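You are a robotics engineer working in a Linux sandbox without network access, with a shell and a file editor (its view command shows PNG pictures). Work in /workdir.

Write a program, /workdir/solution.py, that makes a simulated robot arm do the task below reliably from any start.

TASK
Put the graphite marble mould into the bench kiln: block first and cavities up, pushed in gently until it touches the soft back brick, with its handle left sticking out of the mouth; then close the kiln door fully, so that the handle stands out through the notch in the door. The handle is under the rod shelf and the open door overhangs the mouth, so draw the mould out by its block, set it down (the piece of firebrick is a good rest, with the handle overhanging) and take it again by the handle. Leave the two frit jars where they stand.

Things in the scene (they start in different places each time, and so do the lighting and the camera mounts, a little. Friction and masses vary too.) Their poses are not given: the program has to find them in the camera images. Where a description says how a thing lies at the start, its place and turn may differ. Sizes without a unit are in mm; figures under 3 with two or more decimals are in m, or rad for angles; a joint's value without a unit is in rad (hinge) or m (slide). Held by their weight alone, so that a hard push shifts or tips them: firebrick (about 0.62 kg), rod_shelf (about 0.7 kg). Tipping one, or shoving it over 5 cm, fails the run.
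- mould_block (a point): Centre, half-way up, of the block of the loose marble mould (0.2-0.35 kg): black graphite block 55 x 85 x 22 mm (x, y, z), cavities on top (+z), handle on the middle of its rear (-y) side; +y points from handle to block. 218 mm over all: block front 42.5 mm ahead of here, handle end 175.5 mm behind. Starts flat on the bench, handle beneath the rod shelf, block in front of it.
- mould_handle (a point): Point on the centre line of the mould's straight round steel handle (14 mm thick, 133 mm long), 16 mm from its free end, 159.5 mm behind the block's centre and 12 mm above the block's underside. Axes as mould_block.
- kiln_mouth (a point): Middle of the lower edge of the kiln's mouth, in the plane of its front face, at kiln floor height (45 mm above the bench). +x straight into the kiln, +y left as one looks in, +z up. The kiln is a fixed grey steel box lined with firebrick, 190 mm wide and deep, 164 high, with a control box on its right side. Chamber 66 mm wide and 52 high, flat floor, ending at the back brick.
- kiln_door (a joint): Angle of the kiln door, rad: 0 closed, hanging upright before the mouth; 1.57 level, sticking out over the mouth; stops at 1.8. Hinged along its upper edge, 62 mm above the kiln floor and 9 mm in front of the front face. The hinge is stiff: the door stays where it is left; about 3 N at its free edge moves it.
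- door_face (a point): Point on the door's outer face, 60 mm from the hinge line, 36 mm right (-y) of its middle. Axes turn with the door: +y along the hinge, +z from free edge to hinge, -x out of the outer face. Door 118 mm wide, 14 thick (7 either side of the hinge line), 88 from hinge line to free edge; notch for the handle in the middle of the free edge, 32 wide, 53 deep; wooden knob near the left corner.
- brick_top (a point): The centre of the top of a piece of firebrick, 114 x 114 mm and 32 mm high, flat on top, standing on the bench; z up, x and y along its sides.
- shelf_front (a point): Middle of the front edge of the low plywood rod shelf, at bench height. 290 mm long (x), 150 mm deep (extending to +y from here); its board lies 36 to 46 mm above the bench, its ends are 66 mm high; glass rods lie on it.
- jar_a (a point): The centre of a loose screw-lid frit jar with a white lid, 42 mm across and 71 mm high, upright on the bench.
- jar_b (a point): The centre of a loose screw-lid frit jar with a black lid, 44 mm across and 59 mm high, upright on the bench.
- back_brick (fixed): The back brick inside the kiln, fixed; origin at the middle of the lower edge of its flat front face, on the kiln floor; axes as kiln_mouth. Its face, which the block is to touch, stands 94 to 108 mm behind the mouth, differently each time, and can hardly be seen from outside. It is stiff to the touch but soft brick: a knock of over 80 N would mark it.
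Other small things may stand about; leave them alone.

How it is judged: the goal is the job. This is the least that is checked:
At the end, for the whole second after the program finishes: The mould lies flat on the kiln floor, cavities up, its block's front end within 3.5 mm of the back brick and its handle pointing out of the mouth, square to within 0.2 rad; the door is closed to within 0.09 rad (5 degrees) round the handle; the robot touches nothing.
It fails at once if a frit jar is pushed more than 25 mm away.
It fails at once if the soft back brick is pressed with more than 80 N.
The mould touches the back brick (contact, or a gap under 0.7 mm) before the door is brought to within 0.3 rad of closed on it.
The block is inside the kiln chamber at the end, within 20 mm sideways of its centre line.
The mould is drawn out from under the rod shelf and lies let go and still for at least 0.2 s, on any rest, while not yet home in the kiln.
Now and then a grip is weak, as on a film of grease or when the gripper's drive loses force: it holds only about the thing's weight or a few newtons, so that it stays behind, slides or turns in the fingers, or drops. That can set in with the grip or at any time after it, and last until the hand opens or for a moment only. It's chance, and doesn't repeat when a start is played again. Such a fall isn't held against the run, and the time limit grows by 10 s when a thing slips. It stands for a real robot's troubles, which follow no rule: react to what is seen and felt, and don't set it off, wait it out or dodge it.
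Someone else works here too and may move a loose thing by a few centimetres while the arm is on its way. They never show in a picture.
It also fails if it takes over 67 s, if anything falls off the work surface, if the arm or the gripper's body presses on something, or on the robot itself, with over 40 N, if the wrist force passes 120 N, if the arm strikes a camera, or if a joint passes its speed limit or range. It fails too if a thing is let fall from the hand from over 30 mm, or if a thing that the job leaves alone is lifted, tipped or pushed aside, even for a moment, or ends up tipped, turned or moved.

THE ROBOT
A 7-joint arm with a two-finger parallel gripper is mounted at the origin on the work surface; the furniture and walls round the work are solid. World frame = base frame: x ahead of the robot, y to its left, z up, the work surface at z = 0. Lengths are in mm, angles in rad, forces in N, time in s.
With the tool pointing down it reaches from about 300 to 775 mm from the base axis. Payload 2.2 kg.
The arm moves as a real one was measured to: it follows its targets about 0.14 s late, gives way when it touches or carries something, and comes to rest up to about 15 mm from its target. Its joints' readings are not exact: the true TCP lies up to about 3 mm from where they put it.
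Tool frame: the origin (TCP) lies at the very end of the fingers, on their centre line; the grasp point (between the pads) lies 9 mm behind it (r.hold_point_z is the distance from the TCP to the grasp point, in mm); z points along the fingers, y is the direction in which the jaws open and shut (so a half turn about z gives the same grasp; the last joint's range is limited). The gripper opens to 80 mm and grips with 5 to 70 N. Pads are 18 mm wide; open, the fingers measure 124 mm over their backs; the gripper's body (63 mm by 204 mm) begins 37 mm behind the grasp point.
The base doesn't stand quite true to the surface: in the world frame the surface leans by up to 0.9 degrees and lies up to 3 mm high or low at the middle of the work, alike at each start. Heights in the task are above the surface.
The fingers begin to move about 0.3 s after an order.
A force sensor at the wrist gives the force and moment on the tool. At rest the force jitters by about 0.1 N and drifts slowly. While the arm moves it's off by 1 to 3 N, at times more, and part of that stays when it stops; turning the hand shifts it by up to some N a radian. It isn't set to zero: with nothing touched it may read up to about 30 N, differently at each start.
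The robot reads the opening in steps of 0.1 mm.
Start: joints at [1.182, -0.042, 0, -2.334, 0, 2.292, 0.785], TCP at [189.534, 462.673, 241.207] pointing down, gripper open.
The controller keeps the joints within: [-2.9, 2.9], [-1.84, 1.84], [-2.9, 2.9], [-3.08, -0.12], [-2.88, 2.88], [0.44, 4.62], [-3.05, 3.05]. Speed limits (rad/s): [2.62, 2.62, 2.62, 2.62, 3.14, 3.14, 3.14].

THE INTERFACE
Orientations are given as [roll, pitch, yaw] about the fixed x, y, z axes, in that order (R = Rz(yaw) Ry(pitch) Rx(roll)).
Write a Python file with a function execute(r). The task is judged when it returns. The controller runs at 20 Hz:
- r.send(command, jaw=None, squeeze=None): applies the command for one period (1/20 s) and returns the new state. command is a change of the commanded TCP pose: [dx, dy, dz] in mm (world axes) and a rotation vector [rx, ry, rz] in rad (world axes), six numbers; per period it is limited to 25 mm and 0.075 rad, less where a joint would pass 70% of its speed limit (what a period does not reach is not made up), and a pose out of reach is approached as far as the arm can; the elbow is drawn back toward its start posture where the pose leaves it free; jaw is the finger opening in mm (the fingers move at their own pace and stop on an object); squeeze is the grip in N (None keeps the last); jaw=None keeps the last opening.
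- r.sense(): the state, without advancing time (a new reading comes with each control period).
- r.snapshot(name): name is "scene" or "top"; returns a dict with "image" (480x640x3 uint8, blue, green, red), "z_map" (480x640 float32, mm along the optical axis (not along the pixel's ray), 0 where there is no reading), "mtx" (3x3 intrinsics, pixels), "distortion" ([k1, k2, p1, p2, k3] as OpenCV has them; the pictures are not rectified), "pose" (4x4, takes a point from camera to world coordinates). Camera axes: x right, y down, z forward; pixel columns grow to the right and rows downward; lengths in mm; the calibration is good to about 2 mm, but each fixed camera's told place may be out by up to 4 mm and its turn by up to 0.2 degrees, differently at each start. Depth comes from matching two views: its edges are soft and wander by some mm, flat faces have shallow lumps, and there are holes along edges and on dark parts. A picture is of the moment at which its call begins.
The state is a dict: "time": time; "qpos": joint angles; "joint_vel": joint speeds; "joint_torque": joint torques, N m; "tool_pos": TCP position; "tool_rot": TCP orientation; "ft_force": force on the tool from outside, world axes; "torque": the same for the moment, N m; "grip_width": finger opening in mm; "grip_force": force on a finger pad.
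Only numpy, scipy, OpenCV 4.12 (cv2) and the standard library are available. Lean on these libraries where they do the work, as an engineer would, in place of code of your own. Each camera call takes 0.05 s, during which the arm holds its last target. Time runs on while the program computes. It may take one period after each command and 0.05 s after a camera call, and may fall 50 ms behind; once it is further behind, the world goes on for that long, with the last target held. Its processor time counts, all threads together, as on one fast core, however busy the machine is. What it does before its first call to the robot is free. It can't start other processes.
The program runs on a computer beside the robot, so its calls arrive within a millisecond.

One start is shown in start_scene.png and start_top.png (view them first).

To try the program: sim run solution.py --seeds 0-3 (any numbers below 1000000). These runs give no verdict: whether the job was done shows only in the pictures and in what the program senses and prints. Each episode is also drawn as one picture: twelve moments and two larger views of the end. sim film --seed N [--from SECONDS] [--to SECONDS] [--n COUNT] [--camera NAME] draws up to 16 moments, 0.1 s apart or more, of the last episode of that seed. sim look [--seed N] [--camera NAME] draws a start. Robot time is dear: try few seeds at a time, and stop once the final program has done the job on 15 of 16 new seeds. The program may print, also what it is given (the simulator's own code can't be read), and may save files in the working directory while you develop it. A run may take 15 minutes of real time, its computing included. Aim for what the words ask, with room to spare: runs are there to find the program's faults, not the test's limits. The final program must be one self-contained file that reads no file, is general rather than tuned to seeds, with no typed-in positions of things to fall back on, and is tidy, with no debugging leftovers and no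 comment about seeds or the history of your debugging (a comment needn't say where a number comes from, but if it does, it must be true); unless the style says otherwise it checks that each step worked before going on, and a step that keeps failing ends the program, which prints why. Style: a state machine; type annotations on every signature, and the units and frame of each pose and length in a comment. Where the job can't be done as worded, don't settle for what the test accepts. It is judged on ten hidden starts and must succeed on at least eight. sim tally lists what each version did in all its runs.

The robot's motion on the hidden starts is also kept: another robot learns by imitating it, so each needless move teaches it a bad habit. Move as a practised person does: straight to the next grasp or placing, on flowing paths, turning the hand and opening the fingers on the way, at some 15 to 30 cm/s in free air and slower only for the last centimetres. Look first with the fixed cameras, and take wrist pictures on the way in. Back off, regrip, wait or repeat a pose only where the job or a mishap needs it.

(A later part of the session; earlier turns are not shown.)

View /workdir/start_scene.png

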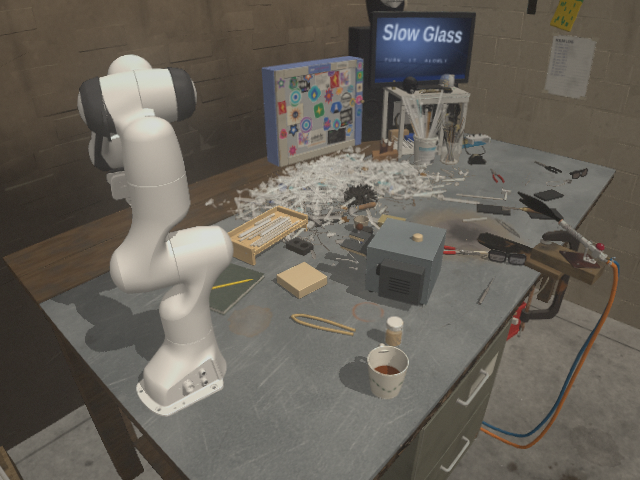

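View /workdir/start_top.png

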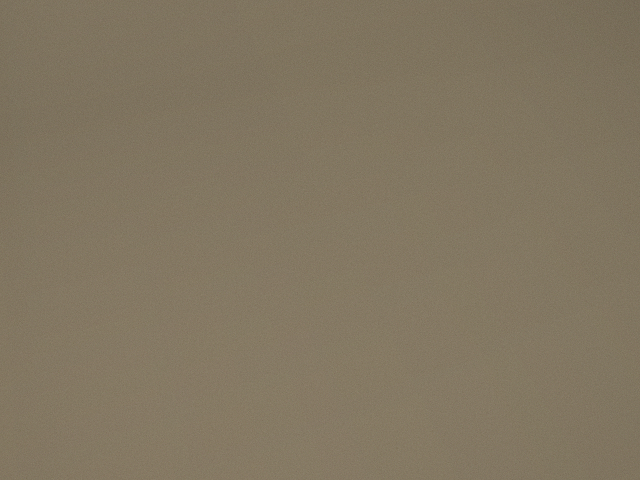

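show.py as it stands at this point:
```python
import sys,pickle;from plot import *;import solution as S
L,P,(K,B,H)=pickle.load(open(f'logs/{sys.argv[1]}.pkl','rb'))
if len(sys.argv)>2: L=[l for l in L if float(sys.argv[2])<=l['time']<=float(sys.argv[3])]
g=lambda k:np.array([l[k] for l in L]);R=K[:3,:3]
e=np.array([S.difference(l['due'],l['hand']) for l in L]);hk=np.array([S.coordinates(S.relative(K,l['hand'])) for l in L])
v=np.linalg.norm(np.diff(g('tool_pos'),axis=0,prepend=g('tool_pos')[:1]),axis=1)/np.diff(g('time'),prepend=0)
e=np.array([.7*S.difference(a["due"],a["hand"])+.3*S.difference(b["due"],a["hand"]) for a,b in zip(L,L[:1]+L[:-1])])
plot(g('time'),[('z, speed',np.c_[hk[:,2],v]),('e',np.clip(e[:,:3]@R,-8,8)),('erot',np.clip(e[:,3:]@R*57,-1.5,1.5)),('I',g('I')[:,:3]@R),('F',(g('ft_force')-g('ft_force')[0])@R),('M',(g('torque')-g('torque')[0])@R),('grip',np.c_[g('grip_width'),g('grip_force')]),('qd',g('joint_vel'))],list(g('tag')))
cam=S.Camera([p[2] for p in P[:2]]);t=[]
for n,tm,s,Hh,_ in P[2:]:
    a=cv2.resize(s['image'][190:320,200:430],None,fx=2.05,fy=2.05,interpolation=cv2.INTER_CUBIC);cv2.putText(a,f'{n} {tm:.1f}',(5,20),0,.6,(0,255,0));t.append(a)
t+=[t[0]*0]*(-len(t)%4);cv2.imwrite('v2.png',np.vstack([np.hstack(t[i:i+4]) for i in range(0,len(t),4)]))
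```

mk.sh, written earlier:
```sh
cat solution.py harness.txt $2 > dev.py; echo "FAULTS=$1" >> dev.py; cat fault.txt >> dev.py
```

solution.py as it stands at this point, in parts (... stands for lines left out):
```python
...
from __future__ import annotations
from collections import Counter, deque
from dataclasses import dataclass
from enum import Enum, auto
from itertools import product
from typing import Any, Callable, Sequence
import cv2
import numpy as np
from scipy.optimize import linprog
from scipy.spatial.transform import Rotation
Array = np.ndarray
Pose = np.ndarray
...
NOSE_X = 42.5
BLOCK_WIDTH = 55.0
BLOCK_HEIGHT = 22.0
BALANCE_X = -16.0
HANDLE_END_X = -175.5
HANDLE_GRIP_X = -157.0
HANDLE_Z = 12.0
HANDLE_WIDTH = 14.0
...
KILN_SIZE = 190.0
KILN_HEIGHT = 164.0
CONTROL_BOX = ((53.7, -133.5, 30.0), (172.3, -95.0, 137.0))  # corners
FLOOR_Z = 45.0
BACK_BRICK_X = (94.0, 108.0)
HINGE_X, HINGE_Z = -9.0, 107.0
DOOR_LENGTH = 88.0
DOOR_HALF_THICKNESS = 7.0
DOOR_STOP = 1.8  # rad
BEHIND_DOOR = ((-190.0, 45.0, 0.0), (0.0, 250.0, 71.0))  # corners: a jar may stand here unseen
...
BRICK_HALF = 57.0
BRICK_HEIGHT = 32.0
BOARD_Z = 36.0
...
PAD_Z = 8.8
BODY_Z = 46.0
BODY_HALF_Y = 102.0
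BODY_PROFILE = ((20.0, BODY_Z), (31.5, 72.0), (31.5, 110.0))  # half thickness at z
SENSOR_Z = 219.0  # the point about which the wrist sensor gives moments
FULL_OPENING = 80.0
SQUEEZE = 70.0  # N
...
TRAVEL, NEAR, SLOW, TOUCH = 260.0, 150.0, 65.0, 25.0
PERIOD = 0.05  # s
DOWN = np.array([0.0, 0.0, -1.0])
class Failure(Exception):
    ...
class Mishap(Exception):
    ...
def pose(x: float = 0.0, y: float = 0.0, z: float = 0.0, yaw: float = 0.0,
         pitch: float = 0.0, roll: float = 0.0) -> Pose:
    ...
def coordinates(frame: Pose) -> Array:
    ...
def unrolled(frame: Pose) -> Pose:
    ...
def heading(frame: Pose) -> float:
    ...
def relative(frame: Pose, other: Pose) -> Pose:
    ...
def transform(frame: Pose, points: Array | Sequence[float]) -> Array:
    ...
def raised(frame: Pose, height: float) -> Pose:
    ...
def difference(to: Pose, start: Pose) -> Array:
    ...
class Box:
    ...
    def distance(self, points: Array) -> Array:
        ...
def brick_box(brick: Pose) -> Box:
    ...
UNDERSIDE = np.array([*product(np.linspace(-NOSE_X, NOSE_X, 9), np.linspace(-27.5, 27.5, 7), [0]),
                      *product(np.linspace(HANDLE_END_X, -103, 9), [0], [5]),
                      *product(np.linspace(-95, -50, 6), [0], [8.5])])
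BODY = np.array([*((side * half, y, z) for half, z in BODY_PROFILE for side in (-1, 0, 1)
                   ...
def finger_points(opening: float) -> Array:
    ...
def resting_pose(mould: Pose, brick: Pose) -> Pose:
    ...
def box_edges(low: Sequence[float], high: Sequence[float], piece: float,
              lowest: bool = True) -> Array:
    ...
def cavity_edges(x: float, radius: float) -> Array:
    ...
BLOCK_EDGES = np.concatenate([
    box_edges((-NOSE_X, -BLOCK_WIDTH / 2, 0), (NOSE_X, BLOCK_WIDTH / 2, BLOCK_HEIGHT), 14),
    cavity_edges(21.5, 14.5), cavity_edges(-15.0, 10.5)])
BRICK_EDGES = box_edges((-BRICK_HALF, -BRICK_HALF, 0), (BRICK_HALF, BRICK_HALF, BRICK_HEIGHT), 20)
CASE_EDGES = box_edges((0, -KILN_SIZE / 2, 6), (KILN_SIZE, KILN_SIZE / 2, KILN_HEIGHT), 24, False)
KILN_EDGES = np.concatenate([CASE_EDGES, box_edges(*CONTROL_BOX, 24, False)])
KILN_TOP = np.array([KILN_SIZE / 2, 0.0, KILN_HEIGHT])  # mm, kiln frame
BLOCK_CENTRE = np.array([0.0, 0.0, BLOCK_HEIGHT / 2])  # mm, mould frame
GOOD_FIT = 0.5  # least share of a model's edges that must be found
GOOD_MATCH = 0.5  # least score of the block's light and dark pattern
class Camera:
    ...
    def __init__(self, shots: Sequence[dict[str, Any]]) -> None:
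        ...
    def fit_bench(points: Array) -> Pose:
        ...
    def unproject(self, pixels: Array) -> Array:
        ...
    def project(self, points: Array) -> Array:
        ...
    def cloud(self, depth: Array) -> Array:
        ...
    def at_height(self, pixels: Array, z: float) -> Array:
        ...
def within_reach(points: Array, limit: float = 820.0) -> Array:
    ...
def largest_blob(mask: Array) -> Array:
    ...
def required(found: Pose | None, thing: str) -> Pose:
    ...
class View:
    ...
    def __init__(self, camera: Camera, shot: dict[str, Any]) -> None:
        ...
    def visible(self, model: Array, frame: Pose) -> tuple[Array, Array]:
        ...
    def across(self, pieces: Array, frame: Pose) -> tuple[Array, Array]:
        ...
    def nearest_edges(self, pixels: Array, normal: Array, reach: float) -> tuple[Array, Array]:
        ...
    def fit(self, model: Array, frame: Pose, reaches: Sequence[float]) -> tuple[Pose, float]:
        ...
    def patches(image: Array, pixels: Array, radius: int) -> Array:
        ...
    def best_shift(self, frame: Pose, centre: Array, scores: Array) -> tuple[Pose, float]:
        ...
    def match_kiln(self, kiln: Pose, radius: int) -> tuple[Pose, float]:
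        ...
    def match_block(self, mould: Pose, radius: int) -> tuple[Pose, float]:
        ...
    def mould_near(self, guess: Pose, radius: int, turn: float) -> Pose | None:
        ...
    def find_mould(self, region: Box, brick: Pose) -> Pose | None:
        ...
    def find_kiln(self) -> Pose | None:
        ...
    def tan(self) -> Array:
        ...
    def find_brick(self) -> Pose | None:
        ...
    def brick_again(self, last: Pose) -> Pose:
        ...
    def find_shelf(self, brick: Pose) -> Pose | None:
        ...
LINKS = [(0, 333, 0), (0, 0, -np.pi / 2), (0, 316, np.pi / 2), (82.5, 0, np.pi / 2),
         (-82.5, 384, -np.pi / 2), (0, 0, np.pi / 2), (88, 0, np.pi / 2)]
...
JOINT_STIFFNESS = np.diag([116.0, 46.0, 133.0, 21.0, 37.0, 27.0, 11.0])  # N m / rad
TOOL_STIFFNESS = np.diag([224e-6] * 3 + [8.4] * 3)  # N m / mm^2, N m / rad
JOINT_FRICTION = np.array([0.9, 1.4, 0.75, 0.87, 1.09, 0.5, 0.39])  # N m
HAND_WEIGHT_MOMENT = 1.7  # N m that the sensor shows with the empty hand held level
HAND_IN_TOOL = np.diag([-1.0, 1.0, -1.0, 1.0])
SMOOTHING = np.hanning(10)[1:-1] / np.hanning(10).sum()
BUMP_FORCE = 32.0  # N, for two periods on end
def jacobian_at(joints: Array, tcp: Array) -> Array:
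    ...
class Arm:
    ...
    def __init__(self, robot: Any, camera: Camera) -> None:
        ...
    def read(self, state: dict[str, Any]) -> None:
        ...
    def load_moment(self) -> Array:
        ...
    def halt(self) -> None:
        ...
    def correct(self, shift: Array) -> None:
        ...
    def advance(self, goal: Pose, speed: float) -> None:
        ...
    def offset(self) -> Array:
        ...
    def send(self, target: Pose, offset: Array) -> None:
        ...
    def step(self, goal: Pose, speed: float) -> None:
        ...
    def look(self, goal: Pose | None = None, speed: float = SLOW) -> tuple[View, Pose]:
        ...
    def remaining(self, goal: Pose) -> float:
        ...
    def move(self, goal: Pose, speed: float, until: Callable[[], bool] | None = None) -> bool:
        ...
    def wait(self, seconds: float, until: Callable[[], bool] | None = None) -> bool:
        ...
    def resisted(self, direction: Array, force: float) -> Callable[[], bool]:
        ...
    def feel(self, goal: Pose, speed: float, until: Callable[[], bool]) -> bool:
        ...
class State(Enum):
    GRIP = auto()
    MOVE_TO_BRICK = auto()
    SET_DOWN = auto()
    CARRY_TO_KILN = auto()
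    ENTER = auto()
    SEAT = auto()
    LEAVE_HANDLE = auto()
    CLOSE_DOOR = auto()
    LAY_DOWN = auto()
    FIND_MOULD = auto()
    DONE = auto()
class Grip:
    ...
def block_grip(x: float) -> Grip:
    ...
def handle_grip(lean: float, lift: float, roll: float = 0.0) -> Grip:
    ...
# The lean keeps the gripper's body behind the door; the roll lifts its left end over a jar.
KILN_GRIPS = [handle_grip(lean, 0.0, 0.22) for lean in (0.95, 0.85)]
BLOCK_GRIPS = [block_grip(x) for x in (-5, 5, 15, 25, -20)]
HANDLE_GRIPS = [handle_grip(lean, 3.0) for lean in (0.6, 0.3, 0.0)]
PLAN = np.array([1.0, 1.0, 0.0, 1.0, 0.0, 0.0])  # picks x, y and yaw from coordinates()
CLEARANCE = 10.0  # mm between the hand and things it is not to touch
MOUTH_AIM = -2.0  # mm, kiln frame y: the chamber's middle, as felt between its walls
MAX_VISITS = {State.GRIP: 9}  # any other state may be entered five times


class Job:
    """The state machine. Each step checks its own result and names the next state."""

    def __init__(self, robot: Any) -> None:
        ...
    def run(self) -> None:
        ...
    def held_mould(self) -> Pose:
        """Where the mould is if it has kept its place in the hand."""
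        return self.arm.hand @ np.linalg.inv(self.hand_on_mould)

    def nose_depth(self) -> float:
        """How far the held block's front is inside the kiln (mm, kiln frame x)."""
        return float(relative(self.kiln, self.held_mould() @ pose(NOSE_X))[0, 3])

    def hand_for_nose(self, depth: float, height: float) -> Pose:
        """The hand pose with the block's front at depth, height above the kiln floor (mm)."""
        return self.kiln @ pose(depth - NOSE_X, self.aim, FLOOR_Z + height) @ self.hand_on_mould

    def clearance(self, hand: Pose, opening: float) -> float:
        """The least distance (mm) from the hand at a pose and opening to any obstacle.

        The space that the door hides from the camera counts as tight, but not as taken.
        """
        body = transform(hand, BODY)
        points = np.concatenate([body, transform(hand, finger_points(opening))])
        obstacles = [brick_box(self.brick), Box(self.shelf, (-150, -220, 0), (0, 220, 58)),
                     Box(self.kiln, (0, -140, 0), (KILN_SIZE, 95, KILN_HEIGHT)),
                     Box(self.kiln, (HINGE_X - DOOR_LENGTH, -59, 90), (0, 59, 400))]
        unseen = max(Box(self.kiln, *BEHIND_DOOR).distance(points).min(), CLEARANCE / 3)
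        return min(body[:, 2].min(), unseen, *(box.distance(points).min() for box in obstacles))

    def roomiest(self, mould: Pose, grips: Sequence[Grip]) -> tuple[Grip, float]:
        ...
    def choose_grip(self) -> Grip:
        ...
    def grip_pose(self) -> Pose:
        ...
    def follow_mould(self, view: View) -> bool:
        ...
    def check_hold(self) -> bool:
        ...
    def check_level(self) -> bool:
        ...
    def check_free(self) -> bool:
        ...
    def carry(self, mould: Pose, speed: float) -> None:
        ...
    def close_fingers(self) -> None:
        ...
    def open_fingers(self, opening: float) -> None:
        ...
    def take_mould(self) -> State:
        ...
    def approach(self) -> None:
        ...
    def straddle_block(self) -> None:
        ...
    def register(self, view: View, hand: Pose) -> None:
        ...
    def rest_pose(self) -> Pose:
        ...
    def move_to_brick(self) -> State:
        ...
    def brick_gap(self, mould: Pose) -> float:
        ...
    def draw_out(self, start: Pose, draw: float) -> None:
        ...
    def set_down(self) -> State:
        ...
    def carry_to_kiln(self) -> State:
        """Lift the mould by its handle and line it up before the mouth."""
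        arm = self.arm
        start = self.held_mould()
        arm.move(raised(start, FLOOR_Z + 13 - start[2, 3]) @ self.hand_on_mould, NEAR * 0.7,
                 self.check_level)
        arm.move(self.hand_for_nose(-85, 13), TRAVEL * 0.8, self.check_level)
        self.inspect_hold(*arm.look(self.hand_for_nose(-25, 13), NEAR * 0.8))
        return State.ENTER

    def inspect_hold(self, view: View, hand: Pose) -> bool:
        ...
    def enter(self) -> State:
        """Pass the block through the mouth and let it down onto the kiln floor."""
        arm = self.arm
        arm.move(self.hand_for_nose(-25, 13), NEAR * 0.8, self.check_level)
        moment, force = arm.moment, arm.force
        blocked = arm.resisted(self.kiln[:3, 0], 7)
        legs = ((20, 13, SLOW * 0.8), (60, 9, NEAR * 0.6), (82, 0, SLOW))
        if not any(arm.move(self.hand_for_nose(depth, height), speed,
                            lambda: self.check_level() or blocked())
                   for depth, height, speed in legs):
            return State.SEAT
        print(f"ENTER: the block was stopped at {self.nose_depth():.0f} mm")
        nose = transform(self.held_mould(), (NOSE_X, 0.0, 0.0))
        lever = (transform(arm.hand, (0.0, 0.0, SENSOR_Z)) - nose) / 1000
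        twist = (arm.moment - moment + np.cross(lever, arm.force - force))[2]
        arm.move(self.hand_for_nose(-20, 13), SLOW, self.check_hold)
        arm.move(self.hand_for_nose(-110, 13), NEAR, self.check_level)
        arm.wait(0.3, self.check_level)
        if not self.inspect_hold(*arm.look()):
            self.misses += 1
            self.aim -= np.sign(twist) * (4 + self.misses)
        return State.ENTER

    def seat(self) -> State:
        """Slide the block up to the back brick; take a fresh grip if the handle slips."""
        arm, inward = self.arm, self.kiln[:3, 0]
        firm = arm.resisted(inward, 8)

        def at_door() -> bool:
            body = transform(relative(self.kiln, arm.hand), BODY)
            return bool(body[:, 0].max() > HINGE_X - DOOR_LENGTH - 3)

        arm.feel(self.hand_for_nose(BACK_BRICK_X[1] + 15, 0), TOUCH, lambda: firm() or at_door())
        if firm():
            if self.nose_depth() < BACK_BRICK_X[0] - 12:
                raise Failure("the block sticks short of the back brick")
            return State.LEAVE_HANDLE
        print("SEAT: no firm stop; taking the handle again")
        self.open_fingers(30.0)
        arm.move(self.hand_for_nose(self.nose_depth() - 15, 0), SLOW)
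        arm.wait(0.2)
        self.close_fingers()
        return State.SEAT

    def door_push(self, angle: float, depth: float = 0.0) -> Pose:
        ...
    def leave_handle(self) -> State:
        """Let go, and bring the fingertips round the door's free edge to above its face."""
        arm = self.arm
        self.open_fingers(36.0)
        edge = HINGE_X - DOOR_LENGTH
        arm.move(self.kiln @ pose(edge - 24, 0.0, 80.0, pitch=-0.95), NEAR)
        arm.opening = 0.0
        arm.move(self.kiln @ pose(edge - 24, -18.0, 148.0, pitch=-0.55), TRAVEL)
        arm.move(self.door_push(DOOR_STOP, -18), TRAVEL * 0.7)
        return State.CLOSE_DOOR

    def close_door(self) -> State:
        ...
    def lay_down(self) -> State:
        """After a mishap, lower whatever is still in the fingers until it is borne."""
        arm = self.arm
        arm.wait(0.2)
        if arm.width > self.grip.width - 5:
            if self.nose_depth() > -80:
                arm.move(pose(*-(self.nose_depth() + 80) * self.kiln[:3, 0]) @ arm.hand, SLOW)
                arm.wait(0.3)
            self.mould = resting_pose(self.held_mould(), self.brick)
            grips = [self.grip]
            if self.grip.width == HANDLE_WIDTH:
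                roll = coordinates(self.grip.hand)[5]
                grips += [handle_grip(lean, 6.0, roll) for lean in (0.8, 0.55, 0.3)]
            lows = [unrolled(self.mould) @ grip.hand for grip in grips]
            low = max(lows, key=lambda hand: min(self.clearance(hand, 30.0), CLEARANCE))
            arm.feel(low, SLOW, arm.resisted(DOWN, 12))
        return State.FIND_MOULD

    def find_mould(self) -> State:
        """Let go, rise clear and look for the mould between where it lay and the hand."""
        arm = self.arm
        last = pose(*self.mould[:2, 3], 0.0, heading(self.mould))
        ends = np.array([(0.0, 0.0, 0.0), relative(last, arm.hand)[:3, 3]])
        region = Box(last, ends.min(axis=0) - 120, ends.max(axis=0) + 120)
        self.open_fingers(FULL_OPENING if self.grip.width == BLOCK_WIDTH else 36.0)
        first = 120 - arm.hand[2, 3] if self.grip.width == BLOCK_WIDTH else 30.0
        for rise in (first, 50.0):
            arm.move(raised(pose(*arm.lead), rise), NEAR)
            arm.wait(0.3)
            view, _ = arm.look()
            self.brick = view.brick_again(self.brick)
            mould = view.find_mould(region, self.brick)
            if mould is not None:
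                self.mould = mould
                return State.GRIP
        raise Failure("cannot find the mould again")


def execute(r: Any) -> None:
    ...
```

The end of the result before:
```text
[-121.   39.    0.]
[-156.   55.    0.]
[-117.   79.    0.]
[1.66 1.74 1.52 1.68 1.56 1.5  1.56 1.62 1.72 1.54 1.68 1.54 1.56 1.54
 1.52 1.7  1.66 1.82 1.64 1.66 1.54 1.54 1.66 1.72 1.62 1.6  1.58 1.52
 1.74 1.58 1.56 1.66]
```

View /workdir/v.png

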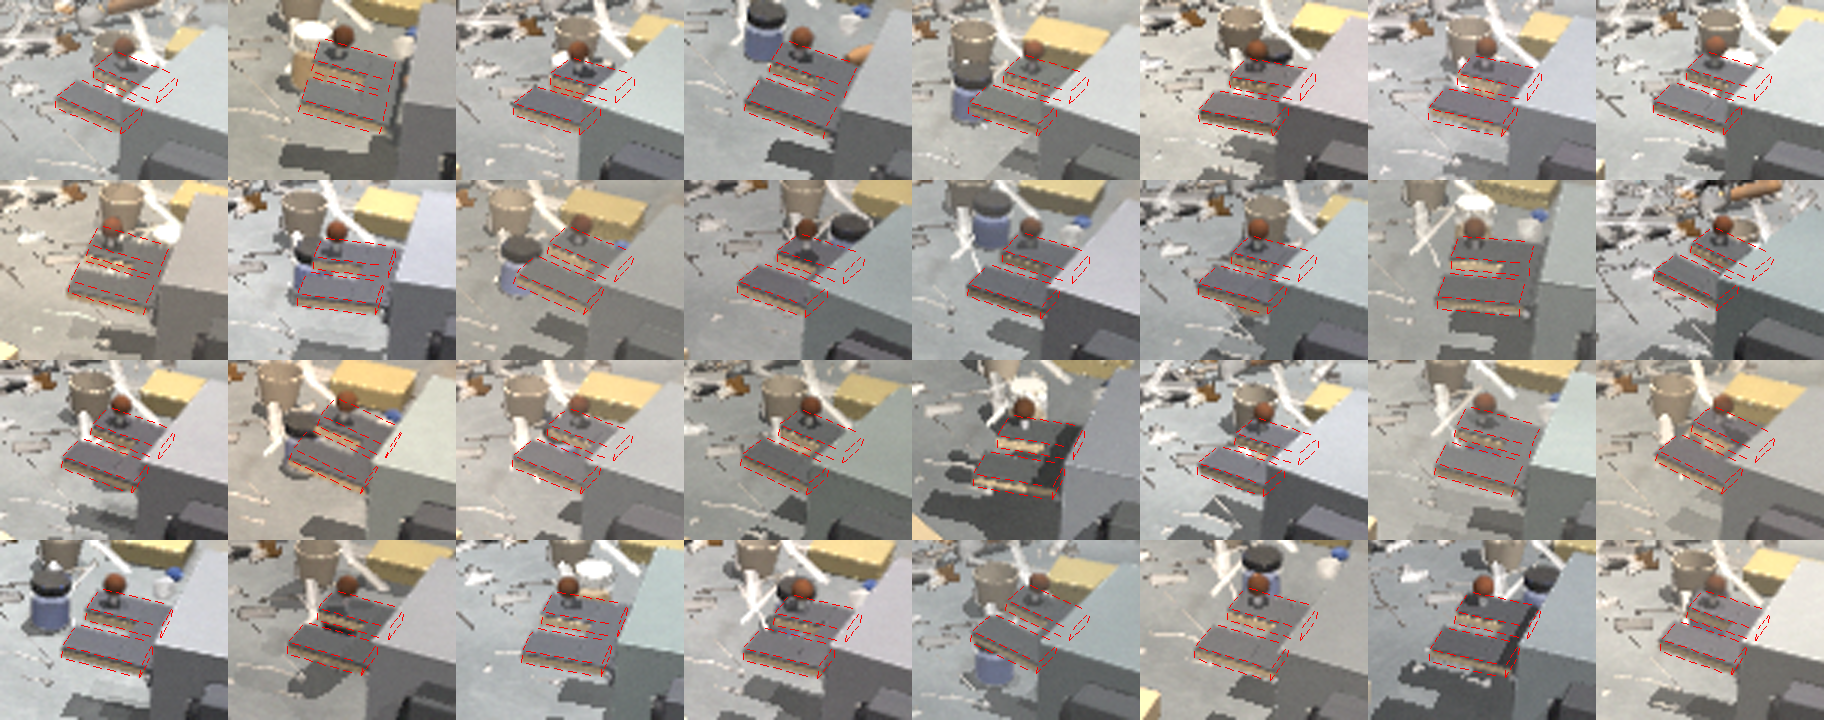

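```bash
cd /workdir && python3 - <<'E'
import pickle,numpy as np,solution as S
np.set_printoptions(linewidth=200,suppress=True)
L,P,(K,B,H)=pickle.load(open('logs/1181324.pkl','rb'))
for p in (P[0],P[-2],P[-1]):
    im=p[2]['image'].astype(int);print((im[...,0]-im[...,2])[251:259,348:366])
for l in L:
    if 11.6<l['time']<12.9: print(round(l['time'],2),S.coordinates(S.relative(K,l['held']@S.pose(42.5))).round(2),(l['ft_force']@K[:3,:3]).round(1),(l['torque']@K[:3,:3]).round(2))
E
```

```text
[[ 2  1 12 18 21 21 23 20 21 22 21 24 23 21 16  4  4  5]
 [ 1  0 14 20 19 20 22 22 21 23 22 22 22 21 15  2  4  4]
 [ 0  1 11 17 21 22 23 22 20 21 21 21 21 21 15  2  4  4]
 [-1  1  5 13 21 23 24 22 23 21 22 22 21 19  7  0  1  4]
 [ 0  2  2  2 11 18 22 22 23 22 23 22 12  3  4  4  2  1]
 [-6  2  2  1  1  2  3  7  7  7  8  4  3  3  4  3  5  5]
 [-1 -4  0  0  1  1  0  2  3  2  3  3  3  3  3  2  4  3]
 [ 3  3 -3  2  3  4 -1  1  3  2  2  7  2  5  5  4  6  6]]
[[ 0  1 -2 -1 -2 -2  4 21 22 22 21 21 23 20 15  3  4  6]
 [-1  0 -1 -1 -1 -1  5 21 19 22 22 23 20 21 15  3  6  6]
 [-1 -1 -1 -1  0 -2 10 22 20 22 22 22 21 24 15  2  4  3]
 [-1 -1 -1 -2 -2  0  9 23 22 21 22 23 22 20  6  1  3  5]
 [-1 -1 -1 -1 -2  5 20 22 22 23 22 22 12  2  4  4  3  3]
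 [-1 -3 -2  2 -2  0  3  8  9  7  6  3  2  3  4  3  3  4]
 [-1 -2 -2  0  1  0  1  1  1  1  2  5  3  3  3  3  3  4]
 [-1 -2  2  3  4  4  1  1  1  4  1  5  2  3  4  3  4  6]]
[[ 0  2  1 14 18 21 20 18 19 12 11  3 -3 -3 -2 -4 -4 -5]
 [ 0  2  0 13 20 20 20 22 21 20 20 17 13 11  2 -2 -4 -2]
 [ 1  1  0  8 19 22 19 22 20 20 21 20 21 21 21  5  2 -2]
 [-2  2  0  2  8 15 21 22 22 22 21 21 22 12  7  1  2  4]
 [ 1  0  3  1  2  4  7  9 11 13 11 12  3  3  3  5  3  2]
 [-5  0  0  0  0  1  2  0  2  1  2  3  3  3  3  3  2  3]
 [ 0 -5 -1 -1  1  0  1  0  1  1  2  3  3  2  2  2  3  4]
 [ 0 -1 -3  0  0 -1  0  1  0  1 -1  2  2  4  3  2  2  4]]
11.65 [-98.96 -92.24  55.78  -0.     0.01  -0.  ] [-11.5 -10.6  16.4] [0.06 2.77 0.52]
11.7 [-97.58 -81.86  56.05  -0.     0.01  -0.  ] [-11.4 -11.5  15.7] [0.03 2.74 0.5 ]
11.75 [-95.94 -71.61  56.49  -0.     0.01  -0.  ] [-10.5 -10.8  15.7] [0.04 2.72 0.52]
11.8 [-94.2  -61.29  56.85  -0.     0.01  -0.  ] [-11.3 -10.3  16.8] [0.04 2.74 0.47]
11.9 [-90.73 -40.46  56.99  -0.     0.01  -0.  ] [-11.9 -10.1  16.9] [0.1  2.71 0.6 ]
11.95 [-88.95 -30.57  56.78  -0.     0.01  -0.  ] [-11.9 -11.   16.1] [0.07 2.75 0.55]
12.0 [-87.   -21.64  56.34  -0.     0.01  -0.  ] [-11.7 -10.5  15.9] [0.06 2.87 0.52]
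12.05 [-84.71 -13.21  55.77  -0.     0.    -0.  ] [-12.2  -9.5  16.3] [0.12 2.82 0.7 ]
12.1 [-81.45  -5.64  55.75   0.     0.     0.  ] [-12.6  -9.   15.9] [0.17 2.75 0.75]
12.15 [-77.13  -0.73  55.71   0.    -0.     0.  ] [-12.2  -9.4  14. ] [0.07 2.89 0.66]
12.2 [-72.05   1.52  55.19   0.    -0.     0.  ] [-11.8 -10.5  16. ] [0.01 2.84 0.5 ]
12.25 [-66.55   2.02  55.07   0.    -0.     0.  ] [-11.3 -11.4  15.8] [0.06 2.74 0.54]
12.3 [-60.68   1.8   55.47  -0.    -0.     0.01] [-11.1 -11.1  16.6] [0.06 2.73 0.52]
12.35 [-54.79   1.06  55.74  -0.    -0.     0.01] [-11.  -11.2  15.7] [0.03 2.76 0.48]
12.4 [-49.01   0.33  55.66  -0.    -0.     0.01] [-11.5 -11.4  15.4] [0.04 2.78 0.5 ]
12.45 [-43.18   0.07  55.74  -0.    -0.     0.  ] [-10.8 -10.   15.3] [0.03 2.76 0.49]
12.5 [-37.32  -0.21  56.    -0.    -0.     0.  ] [-10.5 -10.9  16.3] [0.04 2.72 0.48]
12.55 [-31.61  -0.73  56.26  -0.    -0.     0.  ] [-10.  -10.2  15.4] [0.04 2.69 0.5 ]
12.6 [-26.41  -1.24  56.41  -0.    -0.     0.  ] [-10.6 -10.7  15.2] [0.05 2.69 0.49]
12.65 [-22.04  -1.48  56.47  -0.     0.     0.  ] [-10.9 -10.9  15.3] [0.03 2.7  0.49]
12.7 [-18.54  -1.75  56.47  -0.     0.     0.  ] [-11.4 -10.8  15.4] [0.04 2.73 0.47]
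12.75 [-15.83  -2.06  56.52  -0.     0.     0.  ] [-11.  -10.8  15.6] [0.04 2.74 0.48]
12.8 [-13.7   -2.25  56.66  -0.     0.     0.  ] [-11.7 -11.2  15.9] [0.02 2.75 0.48]
12.85 [-11.79  -2.29  56.82  -0.     0.     0.  ] [-12.1 -11.1  15.2] [0.02 2.76 0.47]
```

```bash
cd /workdir && cat > e2.py <<'E'
exec(open('ed.py').read())
rep('''MAX_VISITS =''','''ENTRY_HEIGHT = 19.0  # mm above the kiln floor at which the block goes in; it sags by about 4
LINED_UP_X = -25.0  # mm, kiln frame: from here on the block's front goes straight in
SLANT = 0.5  # until then it comes from the right at this slope, to keep off the hidden space
MAX_VISITS =''')
between("    def hand_for_nose(","    def clearance(",'''    def hand_for_nose(self, depth: float, height: float = ENTRY_HEIGHT) -> Pose:
        """The hand pose with the block's front at depth, height above the kiln floor (mm)."""
        across = self.aim - SLANT * max(LINED_UP_X - depth, 0.0)
        return self.kiln @ pose(depth - NOSE_X, across, FLOOR_Z + height) @ self.hand_on_mould

''')
between("        start = self.held_mould()\n","        return State.ENTER",'''        arm.move(raised(arm.hand, 22), NEAR * 0.7, self.check_level)
        arm.move(self.hand_for_nose(-70), TRAVEL * 0.8, self.check_level)
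        self.inspect_hold(*arm.look(self.hand_for_nose(LINED_UP_X), NEAR * 0.7))
''')
rep("arm.move(self.hand_for_nose(-25, 13), NEAR * 0.8, self.check_level)","arm.move(self.hand_for_nose(LINED_UP_X), NEAR * 0.7, self.check_level)")
rep("legs = ((20, 13, SLOW * 0.8), (60, 9, NEAR * 0.6), (82, 0, SLOW))","legs = ((15, ENTRY_HEIGHT, SLOW * 0.8), (60, 9, NEAR * 0.6), (82, 0, SLOW))")
rep('''        arm.move(self.hand_for_nose(-20, 13), SLOW, self.check_hold)
        arm.move(self.hand_for_nose(-110, 13), NEAR, self.check_level)
''','''        arm.move(self.hand_for_nose(LINED_UP_X), SLOW, self.check_hold)
        arm.move(self.hand_for_nose(-100), NEAR, self.check_level)
''')
rep('''        self.open_fingers(36.0)
        edge''','''        self.open_fingers(30.0)
        edge''')
rep('''            if self.nose_depth() > -80:
                arm.move(pose(*-(self.nose_depth() + 80) * self.kiln[:3, 0]) @ arm.hand, SLOW)
                arm.wait(0.3)
''','''            if self.nose_depth() > -80:
                self.back_out(-80)
''')
rep('''    def find_mould(self) -> State:''','''    def back_out(self, depth: float) -> None:
        """Draw the block's front back to depth (mm, kiln frame x) by the way it came."""
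        hand, now = self.arm.hand, self.nose_depth()
        bend = min(now, LINED_UP_X)
        for x, y in ((bend - now, 0.0), (depth - now, SLANT * (depth - bend))):
            self.arm.move(pose(*self.kiln[:3, :3] @ (x, y, 0.0)) @ hand, SLOW)
        self.arm.wait(0.3)

    def find_mould(self) -> State:''')
save()
E
python3 e2.py; sed -i 's/(-25,13)/(-25,19)/;s/(30,13)/(30,19)/g' wall.txt; cat solution.py harness.txt > dev.py; sim run dev.py --seeds 28;  sim run dev.py --seeds 2; sim tally | tail -2; python3 show.py 48104 10 16
```

```text
seed 28: ran (22.07 s, 0.12 s of it while the program computed)
  peaks (forces smoothed over 0.04 s; joint_speed as a share of its limit): {'wrist_N': 16.37, 'joint_speed': 0.46}
  printed:
    kiln [658.7, -100.8, 0.0, -82.5] brick [427.1, 50.9, 0.0, 70.4] mould [557.5, 260.5, 0.0, -95.8] plane 3.3
    15.07 seat end: held/kiln [95.2, 0.1, 46.6, 0.3, 0.0, 0.1] hand/kiln [-95.1, 0.4, 53.4, 0.3, -54.7, 12.7] w 12.8
    The mould is home and the door is shut.
    0.7:[-0.1, 0.0, -0.1] 1.3:[0.0, -0.0, 0.1] 1.8:[-0.1, 0.1, -0.0] 2.3:[0.1, -0.0, -0.1] CORRECT[ 0.   0.  -0.7] 4.1:None 8.1:[-1.7, -3.0, 0.8] 8.6:[-1.5, -2.7, 0.7] 9.2:[-1.5, -2.8, 0.7] 9.5:[-1.5, -2.9, 0.6] 10.5:[-1.7, -4.1, 0.3] CORRECT[-4.1 -0.6 -0. ] 11.8:[4.6, -6.2, -1.1]
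    door tip x -16.0 expected -22.9
    log 1181324
seed 28 drawn, picture: /workdir/pics/film_57_28.png
1 run
seed 2: ran (21.35 s, 0.15 s of it while the program computed)
  peaks (forces smoothed over 0.04 s; joint_speed as a share of its limit): {'wrist_N': 17.19, 'joint_speed': 0.42}
  printed:
    kiln [625.3, -83.4, 0.0, -81.0] brick [473.7, 109.5, 0.0, 76.6] mould [480.8, 319.5, 0.0, -97.0] plane 4.4
    14.35 seat end: held/kiln [103.1, 0.2, 45.8, 0.3, 0.0, 0.1] hand/kiln [-85.4, 0.3, 52.7, 0.3, -54.7, 12.7] w 12.8
    The mould is home and the door is shut.
    0.8:[-0.0, 0.0, -0.1] 1.3:[-0.1, -0.0, -0.2] 1.9:[0.0, -0.1, -0.1] CORRECT[-0. -0.  4.] 3.9:[0.4, -5.7, 0.5] 7.5:[-2.7, -3.4, 1.3] 8.1:[-2.6, -2.7, 0.5] 8.8:[-2.8, -3.4, 0.7] 9.8:[-2.9, -5.1, 0.7] CORRECT[-5.1 -0.8 -0. ] 10.8:[2.9, -4.6, -1.0]
    door tip x -15.0 expected -22.9
    log 48104
seed 2 drawn, picture: /workdir/pics/film_58_2.png
1 run
version 21, dev.py: 2 runs, on seeds 2,28; peak wrist force 17 N, highest fall 0 mm, largest shift of a thing to be left alone 0 mm
The program as it stands hasn't run.
```

```bash
cd /workdir && cat solution.py harness.txt wall.txt > dev.py; sim run dev.py --seeds 17,22,26 ; sim tally | tail -2
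```

```text
seed 17: ran (24.93 s, 0.13 s of it while the program computed)
  peaks (forces smoothed over 0.04 s; joint_speed as a share of its limit): {'wrist_N': 21.09, 'joint_speed': 0.52}
  printed:
    kiln [660.0, -148.2, 0.0, -74.6] brick [461.5, 48.8, 0.0, -13.3] mould [482.3, 337.4, 0.0, -84.7] plane -1.0
    WALLS [  1.4 -11.4] centre -5.0
    17.88 seat end: held/kiln [95.4, 1.7, 45.4, 0.2, 0.1, 0.0] hand/kiln [-97.0, 2.0, 53.2, 0.2, -54.6, 12.7] w 12.8
    The mould is home and the door is shut.
    0.7:[0.1, 0.1, 0.0] 1.3:[0.0, -0.0, -0.3] 1.9:[0.0, 0.5, -0.4] CORRECT[ 0.   0.  -3.2] 3.6:[-0.5, 1.1, -0.3] 7.6:[1.3, 5.8, 0.4] 8.1:[1.4, 5.5, 1.0] 8.7:[1.3, 5.4, 1.1] 9.0:[1.3, 5.5, 0.8] 10.0:[1.3, 4.4, 1.0] CORRECT[ 4.2  1.2 -0. ] 11.1:[2.7, -4.1, 0.1]
    door tip x -14.4 expected -22.9
    log 1649744
seed 22: ran (29.85 s, 0.2 s of it while the program computed)
  peaks (forces smoothed over 0.04 s; joint_speed as a share of its limit): {'wrist_N': 23.04, 'joint_speed': 0.59}
  printed:
    kiln [607.5, -156.2, 0.0, -68.1] brick [440.1, 11.7, 0.0, 16.9] mould [460.7, 342.7, 0.0, -84.3] plane 3.5
    CARRY_TO_KILN: the handle turned in the fingers
    11.83 lay_down end: held/kiln [-161.6, -93.8, 35.1, 0.6, -0.5, 0.0] hand/kiln [-349.7, -94.6, 40.3, 0.7, -55.2, 12.6] w 12.8
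    12.83 find_mould end: held/kiln [-164.4, -91.2, 62.3, 0.7, 0.5, 0.4] hand/kiln [-352.4, -92.6, 70.8, 0.6, -54.1, 12.9] w 36.0
    WALLS [ 6.2 -7.3] centre -0.6
    22.90 seat end: held/kiln [100.4, 2.4, 44.6, 0.3, 0.2, 0.1] hand/kiln [-91.5, 2.4, 50.9, 0.3, -54.4, 12.6] w 12.8
    The mould is home and the door is shut.
    0.7:[-0.2, 0.1, 0.1] 1.3:[-0.1, -0.1, 0.3] 1.8:[-0.5, 0.4, -0.6] CORRECT[-0.  -0.   1.4] 3.7:None 7.8:[-3.8, -7.4, 0.1] 8.4:[-3.6, -7.2, 0.2] 8.9:[-3.6, -7.2, -0.2] 9.4:[-3.6, -7.2, -0.0] 10.4:[-3.6, -6.7, 0.8] CORRECT[-6.2 -2.5  0. ] 13.2:[-0.0, 0.0, 0.1] 14.2:[-0.1, 0.2, 1.5] CORRECT[ 0.1  0.1 -0. ] 15.2:[2.2, -7.4, -1.5]
    door tip x -19.0 expected -22.9
    log 545866
seed 26: ran (26.41 s, 0.11 s of it while the program computed)
  peaks (forces smoothed over 0.04 s; joint_speed as a share of its limit): {'wrist_N': 18.54, 'joint_speed': 0.53}
  printed:
    kiln [583.1, -122.3, 0.0, -66.6] brick [417.5, 88.6, 0.0, 16.1] mould [512.7, 329.3, 0.0, -90.4] plane 1.5
    WALLS [ 4.8 -8.9] centre -2.0
    19.26 seat end: held/kiln [105.2, 2.5, 44.8, 0.3, 0.2, 0.1] hand/kiln [-84.4, 2.5, 51.8, 0.3, -54.4, 12.6] w 12.8
    The mould is home and the door is shut.
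    0.7:[-0.1, -0.2, -0.3] 1.3:[0.1, -0.0, 0.0] 2.0:[-0.4, -0.1, -1.4] CORRECT[ 0.   0.  -0.3] 3.7:[-0.4, -8.9, 1.5] 7.7:[-2.3, -2.8, 0.6] 8.2:[-2.5, -3.0, 1.0] 8.8:[-2.4, -3.2, 0.4] 9.3:[-2.5, -3.2, 0.4] 10.3:[-2.4, -3.0, 0.6] CORRECT[-2.8 -1.2 -0. ] 11.3:[0.1, -8.4, -0.6]
    door tip x -13.5 expected -22.9
    log 712787
seed 17 drawn, picture: /workdir/pics/film_61_17.png
seed 22 drawn, picture: /workdir/pics/film_61_22.png
seed 26 drawn, picture: /workdir/pics/film_61_26.png
3 run
version 22, dev.py: 3 runs, on seeds 17,22,26; peak wrist force 23 N, highest fall 0 mm, largest shift of a thing to be left alone 0 mm
The program as it stands hasn't run.
```

```bash
cd /workdir && sh mk.sh "[('enter',1,0.6,9,'weak')]"; sim run dev.py --seeds 28; sh mk.sh "[('enter',1,1.35,9,'weak')]"; sim run dev.py --seeds 4; sim tally | tail -3
```

```text
seed 28: ran (34.94 s, 0.09 s of it while the program computed)
  peaks (forces smoothed over 0.04 s; joint_speed as a share of its limit): {'wrist_N': 17.42, 'joint_speed': 0.46}
  printed:
    kiln [658.7, -100.8, 0.0, -82.5] brick [427.1, 50.9, 0.0, 70.4] mould [557.5, 260.5, 0.0, -95.8] plane 3.3
    12.44 INJECT enter weak nose -33
    ENTER: the handle turned in the fingers
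    16.39 lay_down end: held/kiln [-112.0, -5.0, -88.2, 6.5, 28.7, 1.6] hand/kiln [-274.4, -25.3, 10.2, 0.3, -31.6, 12.7] w 14.0
    17.39 find_mould end: held/kiln [-114.7, -4.6, -54.9, 6.5, 29.1, 1.8] hand/kiln [-276.4, -25.1, 44.5, 0.3, -31.3, 12.7] w 36.0
    27.99 seat end: held/kiln [95.4, 0.1, 46.5, 0.3, -0.0, 0.0] hand/kiln [-97.3, 0.2, 53.5, 0.3, -54.8, 12.7] w 12.8
    The mould is home and the door is shut.
    0.7:[-0.0, 0.0, 0.1] 1.2:[-0.1, -0.2, 0.2] 1.8:[0.0, 0.2, -0.2] 2.2:[0.1, -0.1, 0.1] CORRECT[ 0.   0.  -0.7] 4.0:None 8.0:[-1.7, -2.9, 1.3] 8.6:[-1.6, -2.8, 1.3] 9.1:[-1.6, -2.9, 1.3] 9.5:[-1.4, -2.9, 1.2] 10.5:[-1.6, -4.1, 0.2] CORRECT[-4.1 -0.6 -0. ] 11.8:[13.3, -18.3, -4.7] 17.9:[0.1, 0.0, -0.1] 18.9:[0.3, 0.8, 0.6] 22.4:[0.5, -0.9, -0.4] 23.4:[0.9, -0.9, -0.2] CORRECT[-0.9 -0.1 -0. ] 24.7:[4.6, -5.8, -1.5]
    door tip x -16.1 expected -22.9
    log 1181324
seed 28 drawn, picture: /workdir/pics/film_62_28.png
1 run
seed 4: ran (38.48 s, 0.12 s of it while the program computed)
  peaks (forces smoothed over 0.04 s; joint_speed as a share of its limit): {'wrist_N': 17.16, 'joint_speed': 0.45}
  printed:
    kiln [671.0, -123.6, 0.0, -81.0] brick [485.2, 71.0, 0.0, 4.7] mould [503.8, 350.2, 0.0, -81.5] plane 6.6
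    12.66 INJECT enter weak nose 7
    ENTER: the block was stopped at 14 mm
    ENTER: the handle turned in the fingers
    16.61 lay_down end: held/kiln [-84.6, -17.4, -23.5, 2.5, 8.5, 0.1] hand/kiln [-271.1, -24.5, 12.0, 0.6, -46.1, 12.6] w 13.9
    17.61 find_mould end: held/kiln [-87.1, -18.0, 7.4, 2.2, 9.2, 0.4] hand/kiln [-273.3, -24.4, 45.0, 0.2, -45.4, 12.8] w 36.0
    MOVE_TO_BRICK: the mould slid out of the fingers
    20.01 lay_down end: held/kiln [-95.5, -28.0, 45.2, 2.6, 0.0, 0.6] hand/kiln [-289.4, -36.8, 51.6, 2.6, -34.4, 0.4] w 0.4
    21.01 find_mould end: held/kiln [-91.1, -21.2, 65.1, 2.7, -0.1, 0.5] hand/kiln [-285.1, -30.5, 71.0, 2.7, -34.5, 0.4] w 36.0
    31.62 seat end: held/kiln [103.8, -0.4, 44.7, 0.2, 0.2, 0.0] hand/kiln [-88.3, -0.1, 53.2, 0.2, -54.5, 12.7] w 12.8
    The mould is home and the door is shut.
    0.7:[0.0, -0.0, 0.4] 1.2:[-0.1, -0.1, -0.0] 1.9:[0.4, 0.5, 0.1] CORRECT[-0.  -0.   4.4] 3.9:None 7.9:[-2.3, -8.3, 0.2] 8.4:[-1.6, -8.2, 0.2] 9.1:[-1.9, -8.4, -0.1] 10.1:[-1.9, -9.7, 0.0] CORRECT[-9.5 -1.6  0. ] 11.3:[2.7, -5.0, -0.2] 18.3:[-0.0, 0.1, 0.0] 19.3:[-0.1, 0.6, 0.4] 21.5:[-0.2, -0.1, -0.2] 22.5:[-0.2, 0.4, 1.5] 25.9:[1.1, -0.0, -0.3] 26.9:[1.0, -0.5, -0.7] CORRECT[-0.5 -0.1 -0. ] 28.0:[2.9, -4.7, -0.1]
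    door tip x -18.5 expected -22.9
    log 1460752
seed 4 drawn, picture: /workdir/pics/film_63_4.png
1 run
version 23, dev.py: 1 runs, on seeds 28; peak wrist force 17 N, highest fall 0 mm, largest shift of a thing to be left alone 4 mm
version 24, dev.py: 1 runs, on seeds 4; peak wrist force 17 N, highest fall 2 mm, largest shift of a thing to be left alone 0 mm
The program as it stands hasn't run.
```

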